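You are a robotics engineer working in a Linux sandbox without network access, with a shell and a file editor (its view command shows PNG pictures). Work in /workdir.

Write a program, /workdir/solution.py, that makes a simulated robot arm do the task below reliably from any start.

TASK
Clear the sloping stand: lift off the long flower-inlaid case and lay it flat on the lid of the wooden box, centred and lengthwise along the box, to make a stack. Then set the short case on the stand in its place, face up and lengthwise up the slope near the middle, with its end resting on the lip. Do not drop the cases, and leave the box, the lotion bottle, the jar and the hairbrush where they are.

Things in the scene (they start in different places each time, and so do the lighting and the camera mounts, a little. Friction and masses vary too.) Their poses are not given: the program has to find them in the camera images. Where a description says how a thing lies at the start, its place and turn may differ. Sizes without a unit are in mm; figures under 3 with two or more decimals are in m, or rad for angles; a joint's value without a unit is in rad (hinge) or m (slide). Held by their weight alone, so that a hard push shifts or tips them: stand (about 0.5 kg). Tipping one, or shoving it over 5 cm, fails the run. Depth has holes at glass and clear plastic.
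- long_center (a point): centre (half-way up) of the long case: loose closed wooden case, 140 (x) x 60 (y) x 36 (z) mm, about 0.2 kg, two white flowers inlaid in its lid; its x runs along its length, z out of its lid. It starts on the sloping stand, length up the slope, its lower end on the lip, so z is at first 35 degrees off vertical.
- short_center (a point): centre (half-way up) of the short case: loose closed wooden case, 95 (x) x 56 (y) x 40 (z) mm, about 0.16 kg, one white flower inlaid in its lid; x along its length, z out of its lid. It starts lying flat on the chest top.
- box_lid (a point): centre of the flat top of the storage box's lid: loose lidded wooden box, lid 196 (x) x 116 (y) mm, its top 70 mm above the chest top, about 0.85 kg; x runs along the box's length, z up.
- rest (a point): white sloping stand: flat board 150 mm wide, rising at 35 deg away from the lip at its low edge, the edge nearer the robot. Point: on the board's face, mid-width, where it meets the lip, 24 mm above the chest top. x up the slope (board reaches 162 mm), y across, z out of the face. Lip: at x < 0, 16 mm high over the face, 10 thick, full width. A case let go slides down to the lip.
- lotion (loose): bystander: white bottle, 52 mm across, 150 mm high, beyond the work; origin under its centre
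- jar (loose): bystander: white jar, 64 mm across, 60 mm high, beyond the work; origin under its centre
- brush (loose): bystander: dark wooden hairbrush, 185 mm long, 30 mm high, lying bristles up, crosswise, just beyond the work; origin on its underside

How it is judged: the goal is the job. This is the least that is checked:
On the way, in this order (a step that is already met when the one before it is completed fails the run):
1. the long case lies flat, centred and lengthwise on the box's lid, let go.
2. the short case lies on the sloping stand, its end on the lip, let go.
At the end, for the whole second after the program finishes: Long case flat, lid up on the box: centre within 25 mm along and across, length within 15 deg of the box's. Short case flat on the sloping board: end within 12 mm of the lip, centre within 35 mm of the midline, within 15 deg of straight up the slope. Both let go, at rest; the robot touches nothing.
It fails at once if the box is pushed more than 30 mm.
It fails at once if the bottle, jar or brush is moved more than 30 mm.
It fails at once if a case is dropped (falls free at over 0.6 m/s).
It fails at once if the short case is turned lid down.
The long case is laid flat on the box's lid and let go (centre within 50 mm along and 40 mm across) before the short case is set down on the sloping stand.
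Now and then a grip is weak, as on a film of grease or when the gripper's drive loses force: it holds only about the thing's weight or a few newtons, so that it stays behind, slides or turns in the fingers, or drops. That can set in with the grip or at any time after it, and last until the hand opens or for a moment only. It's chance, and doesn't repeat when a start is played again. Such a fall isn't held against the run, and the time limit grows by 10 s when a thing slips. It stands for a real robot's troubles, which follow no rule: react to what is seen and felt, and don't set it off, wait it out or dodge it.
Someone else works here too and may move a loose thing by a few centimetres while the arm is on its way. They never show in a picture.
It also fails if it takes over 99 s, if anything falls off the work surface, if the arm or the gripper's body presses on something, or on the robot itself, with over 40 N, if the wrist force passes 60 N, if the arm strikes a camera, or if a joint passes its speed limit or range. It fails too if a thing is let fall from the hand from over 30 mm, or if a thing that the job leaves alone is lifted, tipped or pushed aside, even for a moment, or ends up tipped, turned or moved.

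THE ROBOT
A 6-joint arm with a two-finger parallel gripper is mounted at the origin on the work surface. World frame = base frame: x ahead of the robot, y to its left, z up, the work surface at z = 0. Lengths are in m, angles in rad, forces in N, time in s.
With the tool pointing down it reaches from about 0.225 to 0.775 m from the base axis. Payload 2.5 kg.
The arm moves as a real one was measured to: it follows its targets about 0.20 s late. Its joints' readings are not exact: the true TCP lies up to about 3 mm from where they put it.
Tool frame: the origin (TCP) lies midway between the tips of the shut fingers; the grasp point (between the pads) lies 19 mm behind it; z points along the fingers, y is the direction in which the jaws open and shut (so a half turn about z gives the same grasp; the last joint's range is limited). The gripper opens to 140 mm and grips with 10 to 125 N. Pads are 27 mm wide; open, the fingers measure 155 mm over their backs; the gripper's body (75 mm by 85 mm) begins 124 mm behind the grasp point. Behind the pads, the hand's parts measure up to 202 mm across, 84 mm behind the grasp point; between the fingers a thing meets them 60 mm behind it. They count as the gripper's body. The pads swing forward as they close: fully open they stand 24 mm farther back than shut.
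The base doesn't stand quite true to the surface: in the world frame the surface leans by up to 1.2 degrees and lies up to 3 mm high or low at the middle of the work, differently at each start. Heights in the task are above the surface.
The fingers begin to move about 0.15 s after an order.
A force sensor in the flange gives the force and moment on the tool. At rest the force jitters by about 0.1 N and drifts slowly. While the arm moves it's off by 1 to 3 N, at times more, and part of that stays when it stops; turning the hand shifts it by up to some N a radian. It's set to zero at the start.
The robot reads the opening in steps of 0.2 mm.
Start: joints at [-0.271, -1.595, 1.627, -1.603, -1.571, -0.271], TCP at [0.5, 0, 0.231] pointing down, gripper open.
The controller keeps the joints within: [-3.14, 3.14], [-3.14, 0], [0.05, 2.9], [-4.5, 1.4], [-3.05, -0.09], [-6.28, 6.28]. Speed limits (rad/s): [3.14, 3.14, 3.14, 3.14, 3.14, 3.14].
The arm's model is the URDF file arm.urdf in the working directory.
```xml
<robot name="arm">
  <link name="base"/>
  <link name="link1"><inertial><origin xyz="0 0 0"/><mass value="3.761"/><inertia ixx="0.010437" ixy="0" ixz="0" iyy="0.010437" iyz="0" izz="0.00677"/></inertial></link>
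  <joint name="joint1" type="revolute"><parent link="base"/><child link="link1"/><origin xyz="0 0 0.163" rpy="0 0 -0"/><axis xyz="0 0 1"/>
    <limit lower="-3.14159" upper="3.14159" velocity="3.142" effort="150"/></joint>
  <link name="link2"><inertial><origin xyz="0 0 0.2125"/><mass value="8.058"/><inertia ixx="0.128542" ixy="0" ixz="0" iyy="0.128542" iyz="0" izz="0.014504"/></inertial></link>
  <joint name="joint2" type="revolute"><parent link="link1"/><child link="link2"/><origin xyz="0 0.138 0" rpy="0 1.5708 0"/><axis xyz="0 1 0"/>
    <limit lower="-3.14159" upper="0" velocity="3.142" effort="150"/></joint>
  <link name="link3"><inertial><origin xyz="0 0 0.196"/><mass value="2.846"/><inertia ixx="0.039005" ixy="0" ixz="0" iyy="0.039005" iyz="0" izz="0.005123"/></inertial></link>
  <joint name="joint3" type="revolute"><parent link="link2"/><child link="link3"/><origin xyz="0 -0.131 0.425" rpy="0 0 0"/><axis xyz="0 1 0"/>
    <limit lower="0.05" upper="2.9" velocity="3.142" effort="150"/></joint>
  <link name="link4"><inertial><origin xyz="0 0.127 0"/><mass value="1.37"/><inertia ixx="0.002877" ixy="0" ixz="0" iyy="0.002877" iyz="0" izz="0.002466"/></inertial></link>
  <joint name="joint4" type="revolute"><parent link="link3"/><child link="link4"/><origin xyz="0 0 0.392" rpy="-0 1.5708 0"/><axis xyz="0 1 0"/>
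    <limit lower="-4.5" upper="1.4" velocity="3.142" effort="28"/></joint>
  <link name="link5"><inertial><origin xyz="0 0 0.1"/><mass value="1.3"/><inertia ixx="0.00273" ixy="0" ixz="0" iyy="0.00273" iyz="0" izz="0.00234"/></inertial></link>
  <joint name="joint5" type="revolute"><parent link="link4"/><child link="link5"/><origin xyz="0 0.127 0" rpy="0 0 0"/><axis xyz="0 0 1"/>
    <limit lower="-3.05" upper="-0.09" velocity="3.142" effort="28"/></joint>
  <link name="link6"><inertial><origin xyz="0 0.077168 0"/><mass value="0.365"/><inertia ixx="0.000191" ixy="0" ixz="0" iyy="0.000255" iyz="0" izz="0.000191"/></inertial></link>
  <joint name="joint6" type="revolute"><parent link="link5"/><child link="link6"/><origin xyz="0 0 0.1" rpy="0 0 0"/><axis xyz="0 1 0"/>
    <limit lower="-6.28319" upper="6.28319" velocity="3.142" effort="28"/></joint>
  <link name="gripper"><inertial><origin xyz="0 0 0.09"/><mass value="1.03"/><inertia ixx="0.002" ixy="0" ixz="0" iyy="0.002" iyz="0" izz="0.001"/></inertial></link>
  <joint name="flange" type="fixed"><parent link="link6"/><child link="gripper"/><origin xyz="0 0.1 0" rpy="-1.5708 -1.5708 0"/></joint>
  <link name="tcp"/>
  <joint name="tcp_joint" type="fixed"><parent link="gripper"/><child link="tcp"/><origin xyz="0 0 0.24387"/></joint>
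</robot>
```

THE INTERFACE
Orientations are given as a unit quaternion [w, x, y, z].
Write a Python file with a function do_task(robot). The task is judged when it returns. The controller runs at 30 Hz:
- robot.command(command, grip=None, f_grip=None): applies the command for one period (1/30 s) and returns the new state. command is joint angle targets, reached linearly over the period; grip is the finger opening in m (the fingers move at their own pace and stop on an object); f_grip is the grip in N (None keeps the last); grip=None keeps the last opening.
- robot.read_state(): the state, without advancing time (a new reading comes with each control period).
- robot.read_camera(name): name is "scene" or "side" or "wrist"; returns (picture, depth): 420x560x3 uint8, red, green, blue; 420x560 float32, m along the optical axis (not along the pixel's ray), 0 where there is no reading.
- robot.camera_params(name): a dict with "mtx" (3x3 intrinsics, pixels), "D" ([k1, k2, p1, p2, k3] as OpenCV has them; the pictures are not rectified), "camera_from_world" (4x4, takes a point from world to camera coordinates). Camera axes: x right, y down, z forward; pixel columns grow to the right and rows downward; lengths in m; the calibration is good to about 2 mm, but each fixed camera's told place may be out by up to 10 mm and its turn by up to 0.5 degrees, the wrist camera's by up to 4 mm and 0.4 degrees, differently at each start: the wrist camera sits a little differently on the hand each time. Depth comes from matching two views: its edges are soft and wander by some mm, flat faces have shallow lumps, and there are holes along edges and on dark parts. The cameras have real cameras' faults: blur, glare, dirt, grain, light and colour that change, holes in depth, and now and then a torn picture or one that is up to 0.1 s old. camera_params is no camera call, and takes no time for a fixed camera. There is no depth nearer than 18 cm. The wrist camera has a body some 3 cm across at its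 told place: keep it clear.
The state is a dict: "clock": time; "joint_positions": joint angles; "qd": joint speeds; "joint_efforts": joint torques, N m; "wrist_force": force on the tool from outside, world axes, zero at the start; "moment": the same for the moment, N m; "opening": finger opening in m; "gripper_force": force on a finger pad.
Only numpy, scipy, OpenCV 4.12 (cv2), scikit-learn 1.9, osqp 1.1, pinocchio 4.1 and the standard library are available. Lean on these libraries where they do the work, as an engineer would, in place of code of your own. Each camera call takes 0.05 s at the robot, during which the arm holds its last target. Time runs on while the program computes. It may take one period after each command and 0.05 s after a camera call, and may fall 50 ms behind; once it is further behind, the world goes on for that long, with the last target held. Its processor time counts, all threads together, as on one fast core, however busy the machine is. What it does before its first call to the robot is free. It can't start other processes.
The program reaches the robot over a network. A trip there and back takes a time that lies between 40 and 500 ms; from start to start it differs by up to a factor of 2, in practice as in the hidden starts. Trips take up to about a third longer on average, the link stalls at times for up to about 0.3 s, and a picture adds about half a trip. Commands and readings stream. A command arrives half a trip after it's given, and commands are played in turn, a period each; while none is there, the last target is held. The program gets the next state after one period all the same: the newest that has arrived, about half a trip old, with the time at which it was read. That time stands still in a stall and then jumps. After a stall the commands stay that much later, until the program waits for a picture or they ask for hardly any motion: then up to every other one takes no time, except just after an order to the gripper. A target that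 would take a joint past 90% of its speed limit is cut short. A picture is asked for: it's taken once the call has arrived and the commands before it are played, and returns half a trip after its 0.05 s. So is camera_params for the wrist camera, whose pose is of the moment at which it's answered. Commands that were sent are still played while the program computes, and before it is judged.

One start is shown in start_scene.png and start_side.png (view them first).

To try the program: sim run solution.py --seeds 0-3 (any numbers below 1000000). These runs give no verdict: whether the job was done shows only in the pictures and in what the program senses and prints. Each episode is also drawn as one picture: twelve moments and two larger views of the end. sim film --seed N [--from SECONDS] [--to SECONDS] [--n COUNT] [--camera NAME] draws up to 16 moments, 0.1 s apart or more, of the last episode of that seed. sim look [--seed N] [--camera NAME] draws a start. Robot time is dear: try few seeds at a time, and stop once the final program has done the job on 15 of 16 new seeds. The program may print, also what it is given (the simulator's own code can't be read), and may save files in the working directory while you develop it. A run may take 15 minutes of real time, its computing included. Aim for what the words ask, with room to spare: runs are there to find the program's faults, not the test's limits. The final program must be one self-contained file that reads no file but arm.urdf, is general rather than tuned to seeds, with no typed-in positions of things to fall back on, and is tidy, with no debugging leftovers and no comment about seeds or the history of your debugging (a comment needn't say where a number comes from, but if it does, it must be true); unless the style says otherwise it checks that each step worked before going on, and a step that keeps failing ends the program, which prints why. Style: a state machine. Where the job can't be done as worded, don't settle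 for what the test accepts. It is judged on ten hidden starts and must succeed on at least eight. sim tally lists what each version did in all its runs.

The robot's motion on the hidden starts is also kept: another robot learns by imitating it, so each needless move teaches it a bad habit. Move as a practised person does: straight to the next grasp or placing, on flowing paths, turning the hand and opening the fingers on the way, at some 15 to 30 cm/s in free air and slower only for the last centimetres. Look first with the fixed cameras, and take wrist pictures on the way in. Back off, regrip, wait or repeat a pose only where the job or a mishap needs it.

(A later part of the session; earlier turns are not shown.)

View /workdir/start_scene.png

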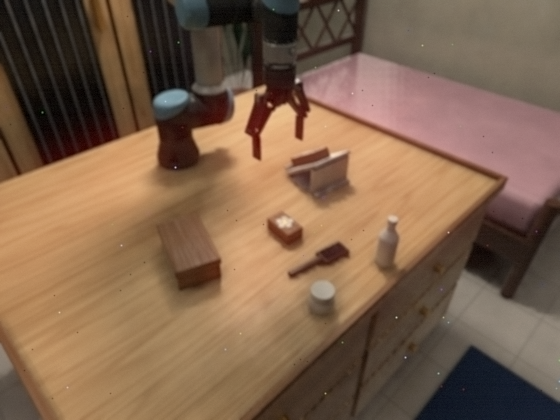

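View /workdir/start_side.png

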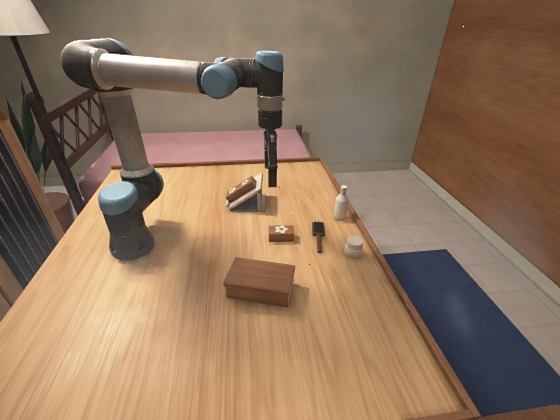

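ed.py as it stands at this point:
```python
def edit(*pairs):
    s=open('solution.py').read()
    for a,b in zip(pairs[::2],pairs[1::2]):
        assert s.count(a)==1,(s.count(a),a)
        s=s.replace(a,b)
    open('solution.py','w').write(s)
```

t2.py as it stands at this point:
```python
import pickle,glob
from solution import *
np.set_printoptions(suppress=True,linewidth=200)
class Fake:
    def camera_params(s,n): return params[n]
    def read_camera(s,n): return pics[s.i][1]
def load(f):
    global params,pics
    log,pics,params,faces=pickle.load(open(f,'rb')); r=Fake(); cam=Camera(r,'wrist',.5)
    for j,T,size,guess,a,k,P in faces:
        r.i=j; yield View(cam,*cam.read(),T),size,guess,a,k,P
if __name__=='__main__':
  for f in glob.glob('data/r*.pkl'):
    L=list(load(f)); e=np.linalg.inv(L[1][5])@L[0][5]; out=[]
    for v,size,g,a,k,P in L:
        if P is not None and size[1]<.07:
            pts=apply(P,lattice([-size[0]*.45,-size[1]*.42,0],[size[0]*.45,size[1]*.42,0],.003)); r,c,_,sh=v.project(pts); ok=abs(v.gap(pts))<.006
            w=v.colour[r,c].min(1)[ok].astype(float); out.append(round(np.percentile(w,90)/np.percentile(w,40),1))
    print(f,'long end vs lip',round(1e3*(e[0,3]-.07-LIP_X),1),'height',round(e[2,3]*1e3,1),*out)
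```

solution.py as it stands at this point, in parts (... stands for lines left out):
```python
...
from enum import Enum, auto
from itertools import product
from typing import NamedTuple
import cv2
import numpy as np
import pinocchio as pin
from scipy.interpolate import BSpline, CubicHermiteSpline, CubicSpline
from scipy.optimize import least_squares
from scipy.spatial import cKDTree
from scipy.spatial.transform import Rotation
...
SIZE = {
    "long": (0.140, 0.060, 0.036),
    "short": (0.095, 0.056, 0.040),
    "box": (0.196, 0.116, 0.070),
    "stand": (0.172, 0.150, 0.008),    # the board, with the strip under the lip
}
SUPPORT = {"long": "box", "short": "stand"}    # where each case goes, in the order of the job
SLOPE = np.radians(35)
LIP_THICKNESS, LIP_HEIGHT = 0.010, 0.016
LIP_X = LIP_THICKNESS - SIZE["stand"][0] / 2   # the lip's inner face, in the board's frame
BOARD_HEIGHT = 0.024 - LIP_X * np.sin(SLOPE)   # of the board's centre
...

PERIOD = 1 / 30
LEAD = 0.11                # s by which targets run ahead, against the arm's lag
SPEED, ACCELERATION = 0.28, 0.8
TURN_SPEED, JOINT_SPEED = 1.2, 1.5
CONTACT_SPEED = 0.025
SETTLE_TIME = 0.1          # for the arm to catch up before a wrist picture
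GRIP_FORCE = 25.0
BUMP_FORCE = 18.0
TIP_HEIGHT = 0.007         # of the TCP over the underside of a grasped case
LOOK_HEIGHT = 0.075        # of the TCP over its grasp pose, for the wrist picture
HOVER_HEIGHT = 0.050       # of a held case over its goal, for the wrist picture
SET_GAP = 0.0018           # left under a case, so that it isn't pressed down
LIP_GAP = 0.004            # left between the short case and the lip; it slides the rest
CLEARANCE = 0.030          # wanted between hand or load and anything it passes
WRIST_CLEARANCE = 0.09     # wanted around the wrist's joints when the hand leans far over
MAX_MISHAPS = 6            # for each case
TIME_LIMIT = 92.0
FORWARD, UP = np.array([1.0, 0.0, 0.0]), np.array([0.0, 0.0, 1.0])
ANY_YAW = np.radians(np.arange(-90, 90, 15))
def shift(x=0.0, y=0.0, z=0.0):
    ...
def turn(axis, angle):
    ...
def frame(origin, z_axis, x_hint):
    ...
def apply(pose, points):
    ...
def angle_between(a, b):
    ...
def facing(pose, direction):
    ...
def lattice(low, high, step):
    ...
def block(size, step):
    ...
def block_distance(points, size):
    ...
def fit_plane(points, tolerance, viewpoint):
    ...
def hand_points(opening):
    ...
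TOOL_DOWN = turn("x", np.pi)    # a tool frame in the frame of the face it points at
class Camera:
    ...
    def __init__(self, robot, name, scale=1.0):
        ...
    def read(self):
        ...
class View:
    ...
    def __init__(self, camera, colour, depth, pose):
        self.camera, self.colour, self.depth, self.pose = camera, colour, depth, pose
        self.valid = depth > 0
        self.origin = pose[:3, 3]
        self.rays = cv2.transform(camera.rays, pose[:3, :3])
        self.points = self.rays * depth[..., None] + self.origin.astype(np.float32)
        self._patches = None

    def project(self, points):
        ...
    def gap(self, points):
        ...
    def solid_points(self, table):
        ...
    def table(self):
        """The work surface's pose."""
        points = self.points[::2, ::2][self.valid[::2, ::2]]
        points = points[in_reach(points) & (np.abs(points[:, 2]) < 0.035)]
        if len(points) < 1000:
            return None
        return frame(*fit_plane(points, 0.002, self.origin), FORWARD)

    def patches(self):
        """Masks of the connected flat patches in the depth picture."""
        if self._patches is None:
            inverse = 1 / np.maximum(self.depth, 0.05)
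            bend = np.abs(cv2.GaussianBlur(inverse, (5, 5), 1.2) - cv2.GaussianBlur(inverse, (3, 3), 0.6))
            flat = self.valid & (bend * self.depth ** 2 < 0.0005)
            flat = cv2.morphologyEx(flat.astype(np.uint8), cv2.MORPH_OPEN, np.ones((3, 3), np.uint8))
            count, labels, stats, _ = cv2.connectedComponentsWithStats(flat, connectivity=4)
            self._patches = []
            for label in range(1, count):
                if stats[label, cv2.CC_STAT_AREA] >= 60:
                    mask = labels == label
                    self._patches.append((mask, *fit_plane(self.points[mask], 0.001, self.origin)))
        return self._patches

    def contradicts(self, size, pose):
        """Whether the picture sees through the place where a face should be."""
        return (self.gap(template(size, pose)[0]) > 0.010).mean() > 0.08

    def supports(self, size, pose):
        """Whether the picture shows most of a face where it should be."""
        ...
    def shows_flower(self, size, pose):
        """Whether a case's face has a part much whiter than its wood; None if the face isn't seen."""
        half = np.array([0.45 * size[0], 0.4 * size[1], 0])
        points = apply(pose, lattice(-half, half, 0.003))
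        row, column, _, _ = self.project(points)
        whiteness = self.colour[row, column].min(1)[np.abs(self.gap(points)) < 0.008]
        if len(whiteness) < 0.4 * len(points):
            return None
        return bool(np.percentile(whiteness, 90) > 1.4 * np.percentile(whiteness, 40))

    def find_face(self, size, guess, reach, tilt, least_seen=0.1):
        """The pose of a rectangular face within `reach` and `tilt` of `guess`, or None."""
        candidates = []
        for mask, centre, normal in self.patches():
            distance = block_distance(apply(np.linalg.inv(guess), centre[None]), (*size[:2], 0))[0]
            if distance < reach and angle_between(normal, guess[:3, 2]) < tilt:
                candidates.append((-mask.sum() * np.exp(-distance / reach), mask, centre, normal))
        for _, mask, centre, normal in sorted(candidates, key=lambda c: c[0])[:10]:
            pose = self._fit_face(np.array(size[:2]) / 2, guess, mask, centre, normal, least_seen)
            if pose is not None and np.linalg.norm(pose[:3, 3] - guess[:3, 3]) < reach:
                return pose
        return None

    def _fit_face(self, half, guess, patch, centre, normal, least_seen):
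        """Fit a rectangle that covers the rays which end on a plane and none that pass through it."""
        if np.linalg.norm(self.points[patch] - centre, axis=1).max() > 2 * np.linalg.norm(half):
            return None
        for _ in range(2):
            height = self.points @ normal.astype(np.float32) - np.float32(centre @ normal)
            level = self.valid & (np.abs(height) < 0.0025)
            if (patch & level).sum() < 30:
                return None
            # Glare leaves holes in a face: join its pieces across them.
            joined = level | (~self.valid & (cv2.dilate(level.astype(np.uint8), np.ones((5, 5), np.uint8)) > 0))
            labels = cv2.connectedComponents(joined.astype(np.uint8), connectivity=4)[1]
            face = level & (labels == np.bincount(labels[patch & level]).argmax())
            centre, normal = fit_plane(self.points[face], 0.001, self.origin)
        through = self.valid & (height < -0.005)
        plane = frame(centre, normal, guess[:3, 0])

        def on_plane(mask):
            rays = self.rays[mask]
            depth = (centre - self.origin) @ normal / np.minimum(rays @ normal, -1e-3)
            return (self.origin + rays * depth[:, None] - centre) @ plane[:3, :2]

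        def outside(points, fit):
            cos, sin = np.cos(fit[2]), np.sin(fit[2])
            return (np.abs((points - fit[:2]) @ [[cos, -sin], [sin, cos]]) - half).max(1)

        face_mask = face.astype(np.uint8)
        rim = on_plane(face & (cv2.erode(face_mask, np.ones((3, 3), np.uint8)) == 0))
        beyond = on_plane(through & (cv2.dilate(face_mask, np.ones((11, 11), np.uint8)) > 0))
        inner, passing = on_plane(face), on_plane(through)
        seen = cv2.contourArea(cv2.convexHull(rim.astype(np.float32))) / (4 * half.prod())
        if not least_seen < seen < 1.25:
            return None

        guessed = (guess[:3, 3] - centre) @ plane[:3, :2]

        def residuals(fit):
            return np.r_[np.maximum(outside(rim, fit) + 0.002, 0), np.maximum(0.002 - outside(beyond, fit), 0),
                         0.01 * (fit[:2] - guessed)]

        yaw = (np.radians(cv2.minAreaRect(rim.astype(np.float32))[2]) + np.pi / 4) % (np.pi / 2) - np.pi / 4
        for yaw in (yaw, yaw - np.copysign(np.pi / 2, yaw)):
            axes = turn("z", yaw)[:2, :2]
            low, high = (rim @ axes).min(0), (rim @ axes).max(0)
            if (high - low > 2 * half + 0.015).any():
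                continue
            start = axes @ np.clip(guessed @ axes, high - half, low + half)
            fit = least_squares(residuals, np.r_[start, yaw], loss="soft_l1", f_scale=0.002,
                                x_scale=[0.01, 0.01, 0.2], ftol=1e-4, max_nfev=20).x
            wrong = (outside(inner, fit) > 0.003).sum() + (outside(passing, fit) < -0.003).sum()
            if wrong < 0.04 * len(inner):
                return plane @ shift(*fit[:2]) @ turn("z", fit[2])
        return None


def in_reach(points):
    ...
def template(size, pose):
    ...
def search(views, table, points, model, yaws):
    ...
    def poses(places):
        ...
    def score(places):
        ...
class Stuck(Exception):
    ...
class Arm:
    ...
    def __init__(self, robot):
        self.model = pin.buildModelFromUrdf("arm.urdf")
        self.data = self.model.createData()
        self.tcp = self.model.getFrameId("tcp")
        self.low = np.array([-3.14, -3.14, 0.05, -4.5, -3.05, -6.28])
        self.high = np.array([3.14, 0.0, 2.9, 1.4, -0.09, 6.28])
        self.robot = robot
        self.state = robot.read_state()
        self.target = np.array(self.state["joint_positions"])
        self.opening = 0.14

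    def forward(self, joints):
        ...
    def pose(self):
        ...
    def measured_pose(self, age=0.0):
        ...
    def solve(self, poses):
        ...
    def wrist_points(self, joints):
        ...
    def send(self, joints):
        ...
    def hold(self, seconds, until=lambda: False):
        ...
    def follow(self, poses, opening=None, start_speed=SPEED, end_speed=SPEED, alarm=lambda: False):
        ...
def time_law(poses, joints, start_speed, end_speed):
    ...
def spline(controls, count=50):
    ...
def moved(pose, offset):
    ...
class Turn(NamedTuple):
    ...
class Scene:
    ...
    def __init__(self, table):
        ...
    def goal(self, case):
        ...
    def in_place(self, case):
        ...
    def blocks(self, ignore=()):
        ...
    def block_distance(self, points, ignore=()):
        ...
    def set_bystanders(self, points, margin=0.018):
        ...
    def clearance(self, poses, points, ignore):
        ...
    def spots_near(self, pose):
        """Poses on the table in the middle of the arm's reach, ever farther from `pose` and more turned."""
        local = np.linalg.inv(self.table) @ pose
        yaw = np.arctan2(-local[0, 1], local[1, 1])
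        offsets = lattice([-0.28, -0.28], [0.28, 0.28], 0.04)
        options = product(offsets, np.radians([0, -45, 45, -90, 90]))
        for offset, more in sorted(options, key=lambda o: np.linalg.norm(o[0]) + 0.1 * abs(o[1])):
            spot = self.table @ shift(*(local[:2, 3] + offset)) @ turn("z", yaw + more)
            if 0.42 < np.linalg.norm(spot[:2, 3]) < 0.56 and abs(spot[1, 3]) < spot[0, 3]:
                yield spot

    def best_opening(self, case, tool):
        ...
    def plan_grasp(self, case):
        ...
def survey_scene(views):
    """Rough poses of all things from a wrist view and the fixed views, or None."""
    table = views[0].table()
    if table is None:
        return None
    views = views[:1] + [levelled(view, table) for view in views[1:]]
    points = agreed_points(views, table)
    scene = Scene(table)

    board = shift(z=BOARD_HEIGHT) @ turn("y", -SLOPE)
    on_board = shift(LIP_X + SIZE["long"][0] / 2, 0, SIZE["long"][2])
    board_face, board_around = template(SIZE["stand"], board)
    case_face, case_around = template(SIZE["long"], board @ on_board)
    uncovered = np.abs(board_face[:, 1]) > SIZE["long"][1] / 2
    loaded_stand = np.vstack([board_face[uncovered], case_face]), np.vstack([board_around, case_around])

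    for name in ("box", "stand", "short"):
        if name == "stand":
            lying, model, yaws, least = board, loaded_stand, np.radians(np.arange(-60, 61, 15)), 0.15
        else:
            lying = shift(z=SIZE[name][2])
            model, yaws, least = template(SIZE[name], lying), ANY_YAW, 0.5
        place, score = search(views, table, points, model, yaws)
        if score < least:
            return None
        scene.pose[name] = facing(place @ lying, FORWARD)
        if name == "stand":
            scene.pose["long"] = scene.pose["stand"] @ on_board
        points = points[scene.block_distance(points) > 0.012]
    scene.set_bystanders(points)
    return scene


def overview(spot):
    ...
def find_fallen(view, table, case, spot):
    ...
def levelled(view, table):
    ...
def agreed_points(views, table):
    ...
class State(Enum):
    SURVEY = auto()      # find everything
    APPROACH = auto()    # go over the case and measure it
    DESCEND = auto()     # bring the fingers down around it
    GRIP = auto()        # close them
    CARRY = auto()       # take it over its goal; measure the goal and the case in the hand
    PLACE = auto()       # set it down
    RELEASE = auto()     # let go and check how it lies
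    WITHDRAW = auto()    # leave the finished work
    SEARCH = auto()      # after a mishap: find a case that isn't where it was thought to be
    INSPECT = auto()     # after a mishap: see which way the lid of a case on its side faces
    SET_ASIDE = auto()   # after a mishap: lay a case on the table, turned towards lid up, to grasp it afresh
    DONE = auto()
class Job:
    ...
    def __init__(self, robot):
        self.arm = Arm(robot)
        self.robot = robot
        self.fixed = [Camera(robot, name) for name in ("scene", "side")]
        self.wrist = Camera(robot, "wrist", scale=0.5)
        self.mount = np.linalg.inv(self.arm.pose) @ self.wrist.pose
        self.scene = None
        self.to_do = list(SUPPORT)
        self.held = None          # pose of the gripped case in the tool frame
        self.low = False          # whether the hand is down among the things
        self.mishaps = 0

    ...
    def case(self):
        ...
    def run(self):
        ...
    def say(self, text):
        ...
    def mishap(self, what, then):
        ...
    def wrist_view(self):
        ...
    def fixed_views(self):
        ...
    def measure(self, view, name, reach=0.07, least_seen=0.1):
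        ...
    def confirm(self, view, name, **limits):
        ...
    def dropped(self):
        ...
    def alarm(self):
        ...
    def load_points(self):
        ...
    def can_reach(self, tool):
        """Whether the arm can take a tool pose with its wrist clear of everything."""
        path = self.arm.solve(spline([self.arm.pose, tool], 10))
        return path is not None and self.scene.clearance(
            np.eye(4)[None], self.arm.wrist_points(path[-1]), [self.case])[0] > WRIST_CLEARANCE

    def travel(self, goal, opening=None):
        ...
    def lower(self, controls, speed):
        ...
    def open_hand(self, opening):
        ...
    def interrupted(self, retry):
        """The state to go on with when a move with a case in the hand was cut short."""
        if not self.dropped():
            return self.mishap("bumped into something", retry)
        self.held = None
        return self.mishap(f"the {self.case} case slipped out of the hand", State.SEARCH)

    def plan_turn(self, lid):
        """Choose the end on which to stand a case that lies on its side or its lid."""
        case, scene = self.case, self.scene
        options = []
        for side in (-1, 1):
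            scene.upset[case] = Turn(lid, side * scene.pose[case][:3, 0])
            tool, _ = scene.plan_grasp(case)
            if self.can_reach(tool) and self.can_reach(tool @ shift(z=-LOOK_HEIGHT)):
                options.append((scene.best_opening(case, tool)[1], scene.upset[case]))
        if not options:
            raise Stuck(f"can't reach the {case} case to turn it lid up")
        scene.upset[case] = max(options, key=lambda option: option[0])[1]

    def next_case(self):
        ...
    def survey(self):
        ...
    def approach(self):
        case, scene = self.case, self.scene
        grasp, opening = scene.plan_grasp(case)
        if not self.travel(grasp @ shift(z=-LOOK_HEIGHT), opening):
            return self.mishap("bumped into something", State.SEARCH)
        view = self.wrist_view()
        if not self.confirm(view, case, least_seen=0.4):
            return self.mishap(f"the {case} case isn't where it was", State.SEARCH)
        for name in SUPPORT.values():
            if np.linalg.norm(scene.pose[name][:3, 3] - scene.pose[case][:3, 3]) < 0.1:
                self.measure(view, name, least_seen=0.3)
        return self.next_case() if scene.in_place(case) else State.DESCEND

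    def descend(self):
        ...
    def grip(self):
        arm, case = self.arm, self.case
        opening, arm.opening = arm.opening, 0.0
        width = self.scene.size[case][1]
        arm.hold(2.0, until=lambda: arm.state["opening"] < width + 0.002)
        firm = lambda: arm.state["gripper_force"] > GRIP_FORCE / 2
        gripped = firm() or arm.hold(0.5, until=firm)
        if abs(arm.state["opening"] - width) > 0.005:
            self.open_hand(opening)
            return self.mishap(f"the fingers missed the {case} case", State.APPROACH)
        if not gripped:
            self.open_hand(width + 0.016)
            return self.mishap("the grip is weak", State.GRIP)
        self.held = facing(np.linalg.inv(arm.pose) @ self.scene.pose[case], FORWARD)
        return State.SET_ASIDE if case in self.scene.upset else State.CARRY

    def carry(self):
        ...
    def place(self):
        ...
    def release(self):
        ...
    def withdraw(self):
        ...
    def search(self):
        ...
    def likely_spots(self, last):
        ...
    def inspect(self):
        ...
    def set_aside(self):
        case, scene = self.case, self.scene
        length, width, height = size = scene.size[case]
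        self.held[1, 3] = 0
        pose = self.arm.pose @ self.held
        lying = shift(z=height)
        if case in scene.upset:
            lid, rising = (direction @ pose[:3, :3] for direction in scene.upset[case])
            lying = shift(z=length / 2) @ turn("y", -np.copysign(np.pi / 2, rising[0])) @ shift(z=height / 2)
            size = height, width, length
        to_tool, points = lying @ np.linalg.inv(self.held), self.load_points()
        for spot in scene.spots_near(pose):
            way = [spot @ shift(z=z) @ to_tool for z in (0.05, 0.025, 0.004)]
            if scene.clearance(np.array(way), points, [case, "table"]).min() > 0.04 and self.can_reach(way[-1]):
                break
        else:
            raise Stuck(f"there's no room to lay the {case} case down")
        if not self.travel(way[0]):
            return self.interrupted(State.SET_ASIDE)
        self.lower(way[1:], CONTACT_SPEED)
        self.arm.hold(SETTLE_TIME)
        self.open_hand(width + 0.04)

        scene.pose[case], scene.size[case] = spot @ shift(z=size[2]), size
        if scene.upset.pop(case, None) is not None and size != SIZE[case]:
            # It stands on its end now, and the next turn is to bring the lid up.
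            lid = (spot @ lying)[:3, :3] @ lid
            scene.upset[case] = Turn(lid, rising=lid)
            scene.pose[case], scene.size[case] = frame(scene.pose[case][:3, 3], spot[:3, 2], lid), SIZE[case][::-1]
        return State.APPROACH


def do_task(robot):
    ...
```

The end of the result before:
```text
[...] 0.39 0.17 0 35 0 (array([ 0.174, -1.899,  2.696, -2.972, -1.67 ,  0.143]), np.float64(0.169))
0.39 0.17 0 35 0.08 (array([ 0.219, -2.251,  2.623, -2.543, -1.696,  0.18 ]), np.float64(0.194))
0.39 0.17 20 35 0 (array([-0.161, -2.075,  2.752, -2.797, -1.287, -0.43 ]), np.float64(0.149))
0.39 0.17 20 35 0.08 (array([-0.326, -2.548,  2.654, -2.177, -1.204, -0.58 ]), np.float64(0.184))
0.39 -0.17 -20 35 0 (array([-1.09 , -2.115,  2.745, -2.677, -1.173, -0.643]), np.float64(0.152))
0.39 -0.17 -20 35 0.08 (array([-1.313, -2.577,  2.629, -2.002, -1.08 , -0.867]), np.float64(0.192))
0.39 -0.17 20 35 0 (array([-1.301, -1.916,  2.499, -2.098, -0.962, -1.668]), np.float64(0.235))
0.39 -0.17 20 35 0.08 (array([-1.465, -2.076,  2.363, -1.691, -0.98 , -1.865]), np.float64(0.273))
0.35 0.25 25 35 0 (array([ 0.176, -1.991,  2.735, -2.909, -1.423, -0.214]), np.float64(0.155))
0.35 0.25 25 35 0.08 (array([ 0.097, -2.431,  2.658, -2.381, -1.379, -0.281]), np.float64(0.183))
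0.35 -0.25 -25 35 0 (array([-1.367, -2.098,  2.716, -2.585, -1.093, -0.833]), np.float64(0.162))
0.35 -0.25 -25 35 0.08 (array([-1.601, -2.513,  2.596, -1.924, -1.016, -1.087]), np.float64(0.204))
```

```bash
cd /workdir; python3 - <<'E'
from ed import edit
edit('[3.14, 0.0, 2.9, 1.4,','[3.14, 0.0, ELBOW_LIMIT, 1.4,',
'GRIP_FORCE = 25.0','ELBOW_LIMIT = 2.81         # folded further, the wrist comes near the shoulder\nGRIP_FORCE = 25.0',
'''        return path is not None and self.scene.clearance(
            np.eye(4)[None], self.arm.wrist_points(path[-1]), [self.case])[0] > WRIST_CLEARANCE''',
'''        if path is None or path[-1, 2] > ELBOW_LIMIT - 0.1:
            return False
        wrist = self.arm.wrist_points(path[-1])
        return self.scene.clearance(np.eye(4)[None], wrist, [self.case])[0] > WRIST_CLEARANCE''',
'"""Whether the arm can take a tool pose with its wrist clear of everything."""','"""Whether the arm can take a tool pose with ease, its wrist clear of everything."""',
'0.42 < np.linalg.norm(spot[:2, 3]) < 0.56','0.42 < np.linalg.norm(spot[:2, 3]) < 0.58',
'''        if not self.travel(grasp @ shift(z=-LOOK_HEIGHT), opening):
''','''        look = grasp @ shift(z=-LOOK_HEIGHT)
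        if case in scene.upset:
            look = facing(scene.pose[case], FORWARD) @ shift(z=0.05) @ TOOL_DOWN
        if not self.travel(look, opening):
''',
'for z in (0.05, 0.025, 0.004)','for z in (0.05, 0.025, 0.006)',
'if self.can_reach(tool) and self.can_reach(tool @ shift(z=-LOOK_HEIGHT)):','if self.can_reach(tool):')
E
cat solution.py devtail.py droptail.py tiptail.py > drop.py; sim run drop.py --seeds 11 | grep -v -E "printed:"
```

```text
seed 11: ran (41.95 s, 0.22 s of it while the program computed)
  peaks (forces smoothed over 0.04 s; joint_speed as a share of its limit): {'wrist_N': 6.49, 'joint_speed': 0.48}
      0.0 s  SURVEY
      1.1 s  APPROACH
            face (0.14, 0.06, 0.036) [-12.2   2.    0.5] [-0.7  0.3 -1.3]
            face (0.172, 0.15, 0.008) [-13.9   6.9   0.4] [-0.7  0.2 -0.8]
      3.7 s  DESCEND
      4.5 s  GRIP
      5.1 s  CARRY
      7.2 s  the long case slipped out of the hand
      7.2 s  SEARCH
            face (0.196, 0.116, 0.07) NONE
            face (0.172, 0.15, 0.008) NONE
            face (0.095, 0.056, 0.04) [-0.9  3.9 -1.4] [ 0.7 -0.1  2.2]
            face (0.14, 0.06, 0.036) [  9.4 -26.4 -15.2] [ -0.7  -0.4 -19.9]
            flower True
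      8.8 s  the long case lies lid down
      8.8 s  APPROACH
            face (0.14, 0.06, 0.036) [ 1.3  1.8 -1.1] [-0.1  0.   0.1]
     10.3 s  DESCEND
     11.7 s  GRIP
     12.3 s  SET_ASIDE
     16.0 s  APPROACH
            face (0.036, 0.06, 0.14) [-7.  -0.2 -1.9] [0.2 0.4 0.7]
     18.0 s  DESCEND
     19.4 s  GRIP
     20.0 s  SET_ASIDE
     24.0 s  APPROACH
            face (0.14, 0.06, 0.036) [-4.9 -0.8 -1.8] [-0.1  0.3  0.4]
     26.1 s  DESCEND
     27.0 s  GRIP
     27.6 s  CARRY
            face (0.14, 0.06, 0.036) [-1.1 -0.7 -0.4] [ 0.  -0.1  1.1]
            face (0.196, 0.116, 0.07) [-5.4  5.7  1.3] [-0.   0.3  0.7]
     30.1 s  PLACE
     31.1 s  RELEASE
            face (0.196, 0.116, 0.07) [ 1.2  0.4 -0.2] [ 0.1 -0.2  0.3]
            face (0.14, 0.06, 0.036) [ 0.1  1.1 -2.4] [ 0.1 -0.3 -0.3]
     31.8 s  the long case lies in its place, off by 1 mm along, 1 mm across, 1 deg
     31.8 s  APPROACH
            face (0.095, 0.056, 0.04) [ 5.2 -0.3  0.9] [-0.7  0.  -1.7]
     33.7 s  DESCEND
     34.6 s  GRIP
     35.1 s  CARRY
            face (0.095, 0.056, 0.04) [ 0.8  0.6 -0.1] [-0.2  0.3  2.4]
            face (0.172, 0.15, 0.008) [-0.2  0.1  0.1] [-0.2  0.  -0.4]
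     38.0 s  PLACE
     38.9 s  RELEASE
            face (0.172, 0.15, 0.008) [ 0.2  1.  -0.1] [0.  0.1 0.3]
            face (0.095, 0.056, 0.04) [-1.8 -0.2 -1.8] [-0.2  0.1  0.4]
     39.6 s  the short case lies in its place, off by 2 mm along, 1 mm across, 0 deg
     39.6 s  WITHDRAW
    Both cases are in their places.
    tag 68171
seed 11 drawn, picture: /workdir/pics/film_36_11.png
1 run
```

```bash
cd /workdir; cat > t4.py <<'E'
from t2 import *
import time
rng=np.random.default_rng(0); res={}; ts=[]
for f in sorted(glob.glob('data/r*.pkl')):
    for i,(v,size,g,a,k,P) in enumerate(load(f)):
        if P is None: continue
        if size[1]<.07 and size[0]>.09:
            half=np.array([.45*size[0],.4*size[1],0]); pts=apply(P,lattice(-half,half,.003)); r,c,_,_=v.project(pts); w=v.colour[r,c].min(1)[abs(v.gap(pts))<.008]
            ra=np.percentile(w,90)/np.percentile(w,40)
            if ra<1.8: print('flower',f,i,size,round(ra,2))
        if a[0]!=.07 or a[1]>1 or np.linalg.norm(P[:3,3]-v.origin)>.4: continue
        for t in range(6):
            an=rng.uniform(0,6.28); d=rng.uniform(.02,.04)
            G=P.copy(); G[:3,:3]=turn('z',rng.uniform(-.26,.26))[:3,:3]@G[:3,:3]; G[:2,3]+=d*np.array([np.cos(an),np.sin(an)])
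            t0=time.time(); Q=v.find_face(size,G,*a); ts.append(time.time()-t0)
            e=np.inf if Q is None else 1e3*np.linalg.norm(Q[:3,3]-P[:3,3]); res.setdefault(size,[]).append(e)
            if e>3: print(f,i,size,round(e,1), None if Q is None else np.degrees(angle_between(Q[:3,0],P[:3,0])).round(1))
for s,e in res.items(): print(s,len(e),np.percentile(e,[50,90,99]).round(1))
print(np.percentile(ts,[50,99]))
E
python3 t4.py
```

```text
data/r41934.pkl 1 (0.172, 0.15, 0.008) 4.1 0.2
data/r41934.pkl 1 (0.172, 0.15, 0.008) 4.1 0.2
data/r41934.pkl 1 (0.172, 0.15, 0.008) 4.1 0.2
data/r41934.pkl 1 (0.172, 0.15, 0.008) 4.1 0.2
data/r41934.pkl 1 (0.172, 0.15, 0.008) 4.1 0.2
data/r41934.pkl 1 (0.172, 0.15, 0.008) 4.1 0.2
flower data/r41934.pkl 2 (0.14, 0.06, 0.036) 1.74
flower data/r41934.pkl 5 (0.14, 0.06, 0.036) 1.63
flower data/r41934.pkl 7 (0.095, 0.056, 0.04) 1.72
flower data/r50731.pkl 5 (0.14, 0.06, 0.036) 1.13
flower data/r68171.pkl 8 (0.14, 0.06, 0.036) 1.16
flower data/r68171.pkl 9 (0.14, 0.06, 0.036) 1.45
flower data/r68171.pkl 12 (0.14, 0.06, 0.036) 1.42
(0.14, 0.06, 0.036) 126 [0.  0.  0.1]
(0.172, 0.15, 0.008) 186 [0.  0.1 4.1]
(0.196, 0.116, 0.07) 96 [0.  0.1 0.2]
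(0.095, 0.056, 0.04) 108 [0.  0.  0.1]
(0.036, 0.06, 0.14) 6 [0. 0. 0.]
[0.0098598  0.03122419]
```

```bash
cd /workdir; cat > t5.py <<'E'
from t2 import *
o=[]
for f in sorted(glob.glob('data/r*.pkl')):
    for i,(v,size,g,a,k,P) in enumerate(load(f)):
        if P is not None and size[1]<.07:
            half=np.array([.45*size[0],.4*size[1],0]); pts=apply(P,lattice(-half,half,.003)); r,c,_,_=v.project(pts); C=cv2.blur(v.colour,(3,3))[r,c][abs(v.gap(pts))<.008].astype(float)+1
            w=C[:,2]/C[:,0]
            o.append((round(np.percentile(w,90)/np.percentile(w,40),2),f[6:11],i))
for x in sorted(o)[:14]: print(x)
print(len(o),sorted(o)[len(o)//2])
E
python3 t5.py
```

```text
(np.float64(1.05), '50731', 5)
(np.float64(1.05), '68171', 7)
(np.float64(1.06), '68171', 8)
(np.float64(1.13), '68171', 12)
(np.float64(1.17), '68171', 9)
(np.float64(1.31), '39927', 7)
(np.float64(1.37), '27921', 7)
(np.float64(1.39), '27921', 0)
(np.float64(1.39), '27921', 10)
(np.float64(1.42), '49407', 7)
(np.float64(1.44), '50731', 4)
(np.float64(1.47), '39927', 10)
(np.float64(1.51), '41934', 5)
(np.float64(1.51), '49407', 0)
109 (np.float64(1.75), '46300', 2)
```

```bash
cd /workdir; sed -i 's|w=C\[:,2\]/C\[:,0\]|w=C[:,2]**2/C[:,0]|' t5.py; python3 t5.py | head -9
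python3 - <<'E'
from ed import edit
edit('''        whiteness = self.colour[row, column].min(1)[np.abs(self.gap(points)) < 0.008]
''','''        red, _, blue = cv2.blur(self.colour, (3, 3))[row, column][np.abs(self.gap(points)) < 0.008].T + 1.0
        whiteness = blue * blue / red    # bright and not brown
''','> 1.4 * np.percentile','> 1.7 * np.percentile')
E
cat > sidetail.py <<'E'

_sa=Job.set_aside; _n=[0]
def _set(self):
    r=_sa(self); _n[0]+=1; sc=self.scene
    if _n[0]==1:
        p=sc.pose['long']@turn('z',np.pi/2); sc.pose['long']=p; sc.size['long']=(.06,.036,.14); self.plan_turn(UP)
    if _n[0]==2: return State.SEARCH
    return r
Job.set_aside=_set
E
cat solution.py devtail.py droptail.py tiptail.py sidetail.py > drop.py; sim run drop.py --seeds 14 | grep -v -E "printed:|NONE"
cat > turntail.py <<'E'

_g=Job.grip; _done=set()
def _grip(self):
    r=_g(self)
    if r is State.CARRY and self.case not in _done:
        _done.add(self.case); sg=1 if int(1e6*_P.params['side']['camera_from_world'][0][3])%2 else -1
        print('sign',sg); self.held=shift(z=-.02)@turn('y',sg*.4)@shift(z=.02)@self.held
    return r
Job.grip=_grip
E
cat solution.py devtail.py turntail.py > drop.py; sim run drop.py --seeds 0-1 | grep -v -E "printed:"
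```

```text
(np.float64(1.12), '50731', 5)
(np.float64(1.13), '68171', 7)
(np.float64(1.16), '68171', 8)
(np.float64(1.33), '68171', 12)
(np.float64(1.57), '68171', 9)
(np.float64(2.29), '41934', 5)
(np.float64(2.46), '68171', 14)
(np.float64(2.54), '41934', 7)
(np.float64(2.56), '27921', 0)
seed 14: ran (59.36 s, 0.24 s of it while the program computed)
  peaks (forces smoothed over 0.04 s; joint_speed as a share of its limit): {'wrist_N': 5.89, 'joint_speed': 0.47}
      0.0 s  SURVEY
      0.8 s  APPROACH
            face (0.14, 0.06, 0.036) [-4.9  4.8  3.6] [ 3.8 -0.2  6.1]
            face (0.172, 0.15, 0.008) [-4.3 -1.9  2.8] [ 3.9 -0.1  6.1]
      3.1 s  DESCEND
      3.9 s  GRIP
      4.4 s  CARRY
      6.8 s  the long case slipped out of the hand
      6.8 s  SEARCH
            face (0.14, 0.06, 0.036) [ 16.3  19.5 -14.5] [-0.2 -0.3 25.2]
            flower True
      8.2 s  the long case lies lid down
      8.2 s  APPROACH
            face (0.14, 0.06, 0.036) [ 0.3 -1.6  0.4] [-0.2  0.   0.2]
      9.7 s  DESCEND
     11.0 s  GRIP
     11.6 s  SET_ASIDE
     15.1 s  APPROACH
            face (0.06, 0.036, 0.14) [-2.   4.4  0.4] [-0.2  0.3  2.1]
     17.9 s  DESCEND
     19.2 s  GRIP
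     19.8 s  SET_ASIDE
     23.3 s  SEARCH
            face (0.14, 0.036, 0.06) [-4.3  2.5  9.3] [ -0.3  -0.5 -62.5]
     25.6 s  the long case lies on its side
     25.6 s  INSPECT
            flower True
     27.5 s  APPROACH
            face (0.14, 0.036, 0.06) [0.2 1.6 0.1] [ 0.7 -0.4  0.3]
     29.0 s  DESCEND
     30.4 s  GRIP
     30.9 s  SET_ASIDE
     34.5 s  APPROACH
            face (0.036, 0.06, 0.14) [0.7 1.8 0.3] [-0.  -0.9 -2.1]
     37.0 s  DESCEND
     38.4 s  GRIP
     38.9 s  SET_ASIDE
     42.5 s  APPROACH
            face (0.14, 0.06, 0.036) [-2.2  1.6  0.6] [ 0.1 -0.   0.8]
     44.2 s  DESCEND
     45.0 s  GRIP
     45.5 s  CARRY
            face (0.14, 0.06, 0.036) [-0.6  0.   0.3] [0.2 0.3 0.2]
            face (0.196, 0.116, 0.07) [1.8 4.6 1.6] [ 0.1  0.3 -0.9]
     47.7 s  PLACE
     48.7 s  RELEASE
            face (0.196, 0.116, 0.07) [0.4 0.1 0.3] [-0.  -0.  -0.1]
            face (0.14, 0.06, 0.036) [-0.4  0.1 -1.3] [-0.1 -0.1  0.3]
     49.3 s  the long case lies in its place, off by 1 mm along, 0 mm across, 0 deg
     49.3 s  APPROACH
            face (0.095, 0.056, 0.04) [4.5 1.4 1.2] [-0.   0.  -3.5]
     52.0 s  DESCEND
     52.8 s  GRIP
     53.3 s  CARRY
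            face (0.095, 0.056, 0.04) [0.4 0.1 0.5] [-0.1  0.3  0.6]
            face (0.172, 0.15, 0.008) [-1.6  0.1  0.2] [ 0.1  0.  -0.1]
     55.6 s  PLACE
     56.5 s  RELEASE
            face (0.172, 0.15, 0.008) [ 0.1 -0.6  0.6] [-0.   0.1 -0. ]
            face (0.095, 0.056, 0.04) [-2.9  0.8 -0.9] [-0.2  0.1  0.7]
     57.1 s  the short case lies in its place, off by 1 mm along, 1 mm across, 1 deg
     57.1 s  WITHDRAW
    Both cases are in their places.
    tag 46300
seed 14 drawn, picture: /workdir/pics/film_37_14.png
1 run
seed 0: ran (22.87 s, 0.1 s of it while the program computed)
  peaks (forces smoothed over 0.04 s; joint_speed as a share of its limit): {'wrist_N': 5.29, 'joint_speed': 0.46}
      0.0 s  SURVEY
      1.1 s  APPROACH
            face (0.14, 0.06, 0.036) [-3.2  3.4  0.7] [ 1.5 -0.1  2.6]
            face (0.172, 0.15, 0.008) [-3.3 -7.8  0.6] [1.7 0.  2.1]
      3.2 s  DESCEND
      4.0 s  GRIP
    sign -1
      4.5 s  CARRY
            face (0.14, 0.06, 0.036) [-4.4 -0.4 -1. ] [ -0.3 -22.6   0.9]
            face (0.196, 0.116, 0.07) NONE
            face (0.196, 0.116, 0.07) NONE
      8.2 s  the long case has turned in the fingers
      8.2 s  CARRY
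            face (0.14, 0.06, 0.036) [ 0.   0.7 -0. ] [-0.1 -0.1 -0.4]
            face (0.196, 0.116, 0.07) [ 0.4  2.4 -0.5] [-0.   0.4  5.1]
      9.6 s  PLACE
     10.6 s  RELEASE
            face (0.196, 0.116, 0.07) [ 0.4 -1.1  0.1] [ 0.1 -0.4  0.2]
            face (0.14, 0.06, 0.036) [-0.2  0.6 -1.7] [-0.  -0.4 -0.3]
     11.2 s  the long case lies in its place, off by 0 mm along, 2 mm across, 0 deg
     11.2 s  APPROACH
            face (0.095, 0.056, 0.04) [1.1 0.6 0.1] [-0.  -0.1  1.4]
     13.4 s  DESCEND
     14.2 s  GRIP
    sign -1
     14.8 s  CARRY
            face (0.095, 0.056, 0.04) [-4.2  0.  -0.5] [ -0.2 -22.5   0.7]
            face (0.172, 0.15, 0.008) NONE
            face (0.172, 0.15, 0.008) [-2.6  0.3 -0.1] [-0.5  0.6  0.2]
     17.5 s  the short case has turned in the fingers
     17.5 s  CARRY
            face (0.095, 0.056, 0.04) [-0.3 -0.2  0. ] [-0.2  0.1  0.1]
            face (0.172, 0.15, 0.008) [0.8 0.8 0.5] [ 0.4 -0.5  0.4]
     19.0 s  PLACE
     20.0 s  RELEASE
            face (0.172, 0.15, 0.008) [ 0.3 -0.2  0.2] [-0.1 -0.1  0.2]
            face (0.095, 0.056, 0.04) [-1.4  1.2 -1.5] [-0.2 -0.2  0.5]
     20.6 s  the short case lies in its place, off by 2 mm along, 1 mm across, 0 deg
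     20.6 s  WITHDRAW
    Both cases are in their places.
    tag 41934
seed 1: ran (23.24 s, 0.08 s of it while the program computed)
  peaks (forces smoothed over 0.04 s; joint_speed as a share of its limit): {'wrist_N': 6.64, 'joint_speed': 0.44}
      0.0 s  SURVEY
      1.2 s  APPROACH
            face (0.14, 0.06, 0.036) [-8.2  9.2  3.8] [ 2.4 -0.2  4.4]
            face (0.172, 0.15, 0.008) [-8.2  1.5  3.2] [ 2.6 -0.2  4.2]
      3.7 s  DESCEND
      4.5 s  GRIP
    sign 1
      5.1 s  CARRY
            face (0.14, 0.06, 0.036) [ 2.7  3.7 -0.4] [ 0.1 23.2 -0. ]
            face (0.196, 0.116, 0.07) [-3.5  3.5  1. ] [ 0.3  0.3 -1.5]
      8.4 s  the long case has turned in the fingers
      8.4 s  CARRY
            face (0.14, 0.06, 0.036) [-0.1 -3.5  0. ] [-0.  -0.   0.2]
            face (0.196, 0.116, 0.07) [-2.  -3.3 -1.3] [-0.2 -0.3  0.1]
      9.8 s  PLACE
     10.8 s  RELEASE
            face (0.196, 0.116, 0.07) [ 0.7 -0.6  0.3] [-0.   0.2  0.4]
            face (0.14, 0.06, 0.036) [-0.   0.1 -1.4] [-0.2  0.2 -0.3]
     11.6 s  the long case lies in its place, off by 1 mm along, 1 mm across, 1 deg
     11.6 s  APPROACH
            face (0.095, 0.056, 0.04) [3.6 0.4 0.1] [0.1 0.1 3.6]
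     14.2 s  DESCEND
     15.0 s  GRIP
    sign 1
     15.6 s  CARRY
            face (0.095, 0.056, 0.04) [ 5.8  0.2 -1.2] [-0.5 23.2 -0.4]
            face (0.172, 0.15, 0.008) [ 1.  -3.6  1.2] [0.4 0.2 0. ]
     17.9 s  the short case has turned in the fingers
     17.9 s  CARRY
            face (0.095, 0.056, 0.04) [ 0.  -0.3  0.1] [-0.1 -0.1  0.8]
            face (0.172, 0.15, 0.008) [-1.8 -0.7 -0.9] [-0.3 -0.2 -0.1]
     19.3 s  PLACE
     20.2 s  RELEASE
            face (0.172, 0.15, 0.008) [-0.1 -0.1  0.1] [-0.   0.2  0.4]
            face (0.095, 0.056, 0.04) [-1.8  1.  -1.6] [-0.3  0.2  0.6]
     20.9 s  the short case lies in its place, off by 2 mm along, 1 mm across, 0 deg
     20.9 s  WITHDRAW
    Both cases are in their places.
    tag 47357
seed 0 drawn, picture: /workdir/pics/film_39_0.png
seed 1 drawn, picture: /workdir/pics/film_39_1.png
2 run
```

```bash
cd /workdir; python3 - <<'E'
from ed import edit
s=open('solution.py').read()
a=s.index('    def patches(self)'); b=s.index('    def contradicts')
s=s[:a]+'''    def patches(self, blur):
        """(mask, centre, normal) of the patches that are flat at a scale of `blur` pixels."""
        if blur not in self._patches:
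            inverse = 1 / np.maximum(self.depth, 0.05)
            weight = self.valid.astype(np.float32)
            coarse, fine = (cv2.GaussianBlur(inverse * weight, (0, 0), sigma)
                            / np.maximum(cv2.GaussianBlur(weight, (0, 0), sigma), 1e-3) for sigma in (blur, blur / 2))
            flat = self.valid & (np.abs(coarse - fine) * self.depth ** 2 < 0.0005)
            flat = cv2.morphologyEx(flat.astype(np.uint8), cv2.MORPH_OPEN, np.ones((3, 3), np.uint8))
            count, labels, stats, _ = cv2.connectedComponentsWithStats(flat, connectivity=4)
            masks = [labels == label for label in range(1, count) if stats[label, cv2.CC_STAT_AREA] >= 60]
            self._patches[blur] = [(mask, *fit_plane(self.points[mask], 0.001, self.origin)) for mask in masks]
        return self._patches[blur]

'''+s[b:]
a=s.index('        candidates = []\n        for mask, centre'); b=s.index('    def _fit_face')
s=s[:a]+'''        for blur in (1.2, 2.5):    # the coarser scale also parts faces that meet in a soft crease
            candidates = []
            for mask, centre, normal in self.patches(blur):
                distance = block_distance(apply(np.linalg.inv(guess), centre[None]), (*size[:2], 0))[0]
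                if distance < reach and angle_between(normal, guess[:3, 2]) < tilt:
                    candidates.append((-mask.sum() * np.exp(-distance / reach), mask, centre, normal))
            for _, mask, centre, normal in sorted(candidates, key=lambda c: c[0])[:10]:
                pose = self._fit_face(np.array(size[:2]) / 2, guess, mask, centre, normal, least_seen)
                if pose is not None and np.linalg.norm(pose[:3, 3] - guess[:3, 3]) < reach:
                    return pose
        return None

'''+s[b:]
s=s.replace('self._patches = None','self._patches = {}')
open('solution.py','w').write(s)
edit('''        self.held = None
        return self.mishap(f"the {self.case} case slipped out of the hand", State.SEARCH)
''','''        self.held, then = None, State.SEARCH
        # Lost this near to where it lay or was to lie, it is most likely there.
        for place in self.picked_from, self.scene.goal(self.case):
            if np.linalg.norm(place[:3, 3] - self.scene.pose[self.case][:3, 3]) < 0.07:
                self.scene.pose[self.case], then = place, State.APPROACH
        return self.mishap(f"the {self.case} case slipped out of the hand", then)
''',
'''        self.low = False          #''','''        self.picked_from = None   # where it lay before
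        self.low = False          #''',
'''        self.held = facing(np.linalg.inv(arm.pose) @ self.scene.pose[case], FORWARD)
''','''        self.picked_from = self.scene.pose[case]
        self.held = facing(np.linalg.inv(arm.pose) @ self.picked_from, FORWARD)
''',
'''        for name in SUPPORT.values():
            if np.linalg.norm(scene.pose[name]''','''        if self.mishaps and case not in scene.upset and view.shows_flower(SIZE[case], scene.pose[case]) is False:
            return self.mishap(f"the {case} case doesn't show its lid", State.SEARCH)
        for name in SUPPORT.values():
            if np.linalg.norm(scene.pose[name]''')
E
cat > t6.py <<'E'
from t2 import *
import t2, solution, time
n=0
for f in sorted(glob.glob('data/r*.pkl')):
    for i,(v,size,g,a,k,P) in enumerate(load(f)):
        t=time.time(); Q=v.find_face(size,g,*a); t=time.time()-t; n+=1
        if (P is None)!=(Q is None): print(f,i,size,a,'was',P is not None,'now',None if Q is None else ((np.linalg.inv(g)@Q)[:3,3]*1e3).round())
        elif P is not None and np.linalg.norm(P[:3,3]-Q[:3,3])>.0015: print(f,i,size,'diff',((np.linalg.inv(P)@Q)[:3,3]*1e3).round(1))
        if t>.06: print('slow',round(t,3))
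print(n)
class Fk:
    def camera_params(s,n): return t2.params[n]
    def read_camera(s,n): return [p for p in t2.pics if p[0]==n][0][1]
_s=solution.search
def sr(views,table,points,model,yaws):
    T,sc=_s(views,table,points,model,yaws); _,s2=_s(views,table,points[np.linalg.norm(points[:,:2]-T[:2,3],axis=1)>.16],model,yaws); print('%.2f/%.2f'%(sc,s2),end='  '); return T,sc
solution.search=sr
for f in sorted(glob.glob('data/r*.pkl')):
    next(load(f)); r=Fk(); cams=[Camera(r,'wrist',.5),Camera(r,'scene'),Camera(r,'side')]
    vs=[View(c,*c.read(),c.pose) for c in cams]; sc=survey_scene(vs); P=vs[0].find_face(SIZE['long'],sc.pose['long'],.07,.5,.55); print(f,P is not None)
E
python3 t6.py
```

```text
data/r38320.pkl 2 (0.196, 0.116, 0.07) (0.07, np.float64(0.5235987755982988), 0.5) was False now [-12.   1.  -1.]
data/r38320.pkl 7 (0.036, 0.06, 0.14) (0.07, np.float64(0.5235987755982988), 0.4) was False now [ 1. -5. -4.]
data/r38320.pkl 8 (0.036, 0.06, 0.14) (0.07, np.float64(0.5235987755982988), 0.4) was False now [ 1. -5. -4.]
data/r55739.pkl 4 (0.095, 0.056, 0.04) (0.07, np.float64(0.5235987755982988), 0.5) was False now [-7.  1.  0.]
data/r68171.pkl 2 (0.196, 0.116, 0.07) (0.07, np.float64(0.5235987755982988), 0.5) was False now [-8. -1. -2.]
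235
1.49/-0.47  1.23/-0.90  1.60/0.02  data/r27921.pkl True
1.76/-0.30  1.25/-0.82  2.18/-0.07  data/r35816.pkl False
1.44/-0.40  0.52/-0.75  1.78/-0.06  data/r38320.pkl False
2.02/-0.22  0.31/-0.96  2.17/-0.12  data/r39927.pkl False
1.21/-0.40  1.06/-0.81  1.71/-0.01  data/r41934.pkl True
1.16/-0.33  0.63/-0.89  1.77/0.22  data/r42625.pkl False
1.23/-0.28  0.43/-0.88  1.63/0.32  data/r46300.pkl False
1.70/-0.23  0.68/-0.90  1.46/0.12  data/r47357.pkl False
1.91/-0.20  0.77/-0.90  1.93/0.22  data/r49407.pkl False
1.87/-0.42  0.55/-0.93  1.91/-0.10  data/r50731.pkl False
1.80/-0.24  0.26/-0.95  2.19/-0.06  data/r51382.pkl False
1.17/-0.21  0.62/-0.79  1.62/0.14  data/r55739.pkl True
1.59/-0.15  0.44/-0.80  1.47/0.03  data/r59503.pkl False
1.42/-0.41  0.88/-0.90  2.08/0.15  data/r67555.pkl False
1.66/-0.39  0.68/-0.94  2.01/0.05  data/r68171.pkl False
1.50/-0.40  0.42/-0.92  2.07/-0.12  data/r71462.pkl False
```

```bash
cd /workdir; sed -i 's/np.radians(np.arange(-60, 61, 15)), 0.15/np.radians(np.arange(-60, 61, 15)), -0.2/' solution.py
cat > drop2.py <<'E'

_cmd=_Proxy.command; _st={'name':None,'n':0,'done':set(),'left':0}
_say=Job.say
def _s(self,t):
    global _J; _J=self; _say(self,t)
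    if t.isupper(): _st['name']=t; _st['n']=0
Job.say=_s
def _command(s,q,grip=None,f_grip=None):
    _st['n']+=1; odd=int(1e6*s.params['side']['camera_from_world'][0][3])%2
    if _J.to_do:
        early=(_J.case=='long')==bool(odd)
        if _J.case not in _st['done'] and (_st['name'],_st['n'])==(('CARRY',6) if early else ('PLACE',3)): _st['done'].add(_J.case); _st['left']=12
        if _st['left']>0 and grip==0: _st['left']-=1; grip=SIZE[_J.case][1]+.006
    return _cmd(s,q,grip,f_grip)
_Proxy.command=_command
E
cat solution.py devtail.py drop2.py > drop.py; sim run drop.py --seeds 19-21 | grep -v -E "printed:|face.*\]$"
```

```text
seed 19: ran (30.85 s, 0.17 s of it while the program computed)
  peaks (forces smoothed over 0.04 s; joint_speed as a share of its limit): {'wrist_N': 43.55, 'joint_speed': 0.45}
      0.0 s  SURVEY
      1.1 s  APPROACH
      3.3 s  DESCEND
      4.1 s  GRIP
      4.7 s  CARRY
      7.7 s  PLACE
      8.8 s  RELEASE
      9.4 s  the long case doesn't lie right
      9.4 s  APPROACH
     10.8 s  DESCEND
     11.6 s  GRIP
     12.2 s  CARRY
     13.7 s  PLACE
     14.7 s  RELEASE
     15.4 s  the long case lies in its place, off by 1 mm along, 1 mm across, 1 deg
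     15.4 s  APPROACH
     17.4 s  DESCEND
     18.3 s  GRIP
     18.8 s  CARRY
     20.0 s  the short case slipped out of the hand
     20.0 s  SEARCH
            face (0.196, 0.116, 0.07) NONE
            face (0.14, 0.06, 0.036) NONE
     21.4 s  APPROACH
     22.9 s  DESCEND
     23.8 s  GRIP
     24.3 s  CARRY
     26.9 s  PLACE
     27.9 s  RELEASE
     28.6 s  the short case lies in its place, off by 2 mm along, 0 mm across, 1 deg
     28.6 s  WITHDRAW
    Both cases are in their places.
    tag 63678
seed 20: ran (54.45 s, 0.17 s of it while the program computed)
  peaks (forces smoothed over 0.04 s; joint_speed as a share of its limit): {'wrist_N': 7.43, 'joint_speed': 0.48}; upsets: ['short_case was moved 26 mm at 2.1 s']
      0.0 s  SURVEY
      1.3 s  APPROACH
      3.6 s  DESCEND
      4.4 s  GRIP
      5.0 s  CARRY
      6.2 s  the long case slipped out of the hand
      6.2 s  SEARCH
            face (0.196, 0.116, 0.07) NONE
            face (0.095, 0.056, 0.04) NONE
            face (0.14, 0.06, 0.036) NONE
      7.9 s  the long case lies on its side
      7.9 s  INSPECT
      9.7 s  APPROACH
     11.4 s  DESCEND
     12.9 s  GRIP
     13.5 s  SET_ASIDE
     16.9 s  APPROACH
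     19.4 s  DESCEND
     22.8 s  GRIP
     23.4 s  SET_ASIDE
     27.0 s  APPROACH
     28.9 s  DESCEND
     29.7 s  GRIP
     30.3 s  CARRY
     33.2 s  PLACE
     34.1 s  RELEASE
     35.0 s  the long case lies in its place, off by 1 mm along, 0 mm across, 0 deg
     35.0 s  APPROACH
     37.0 s  DESCEND
     37.9 s  GRIP
     38.5 s  CARRY
     41.1 s  PLACE
     42.1 s  the short case slipped out of the hand
     42.1 s  APPROACH
            face (0.095, 0.056, 0.04) NONE
            face (0.095, 0.056, 0.04) NONE
     43.9 s  the short case isn't where it was
     43.9 s  SEARCH
            face (0.196, 0.116, 0.07) NONE
            face (0.14, 0.06, 0.036) NONE
     45.7 s  APPROACH
     47.2 s  DESCEND
     48.0 s  GRIP
     48.6 s  CARRY
     50.4 s  PLACE
     51.4 s  RELEASE
     52.1 s  the short case lies in its place, off by 1 mm along, 2 mm across, 1 deg
     52.1 s  WITHDRAW
    Both cases are in their places.
    tag 66513
seed 21: ran (34.53 s, 0.33 s of it while the program computed)
  peaks (forces smoothed over 0.04 s; joint_speed as a share of its limit): {'wrist_N': 4.88, 'joint_speed': 0.48}
      0.0 s  SURVEY
      1.0 s  APPROACH
      3.2 s  DESCEND
      4.0 s  GRIP
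      4.6 s  CARRY
      5.8 s  the long case slipped out of the hand
      5.8 s  SEARCH
            face (0.196, 0.116, 0.07) NONE
      7.4 s  APPROACH
      9.1 s  DESCEND
     10.0 s  GRIP
     10.5 s  CARRY
     13.6 s  PLACE
     14.6 s  RELEASE
     15.2 s  the long case lies in its place, off by 1 mm along, 1 mm across, 1 deg
     15.2 s  APPROACH
     18.3 s  DESCEND
     19.1 s  GRIP
     19.6 s  CARRY
     21.6 s  PLACE
     22.5 s  the short case slipped out of the hand
     22.5 s  APPROACH
            face (0.095, 0.056, 0.04) NONE
            face (0.095, 0.056, 0.04) NONE
     24.2 s  the short case isn't where it was
     24.2 s  SEARCH
            face (0.196, 0.116, 0.07) NONE
            face (0.14, 0.06, 0.036) NONE
     26.0 s  APPROACH
     27.5 s  DESCEND
     28.4 s  GRIP
     28.9 s  CARRY
     30.6 s  PLACE
     31.6 s  RELEASE
     32.2 s  the short case lies in its place, off by 1 mm along, 0 mm across, 0 deg
     32.2 s  WITHDRAW
    Both cases are in their places.
    tag 50315
seed 19 drawn, picture: /workdir/pics/film_42_19.png
seed 20 drawn, picture: /workdir/pics/film_42_20.png
seed 21 drawn, picture: /workdir/pics/film_42_21.png
3 run
```

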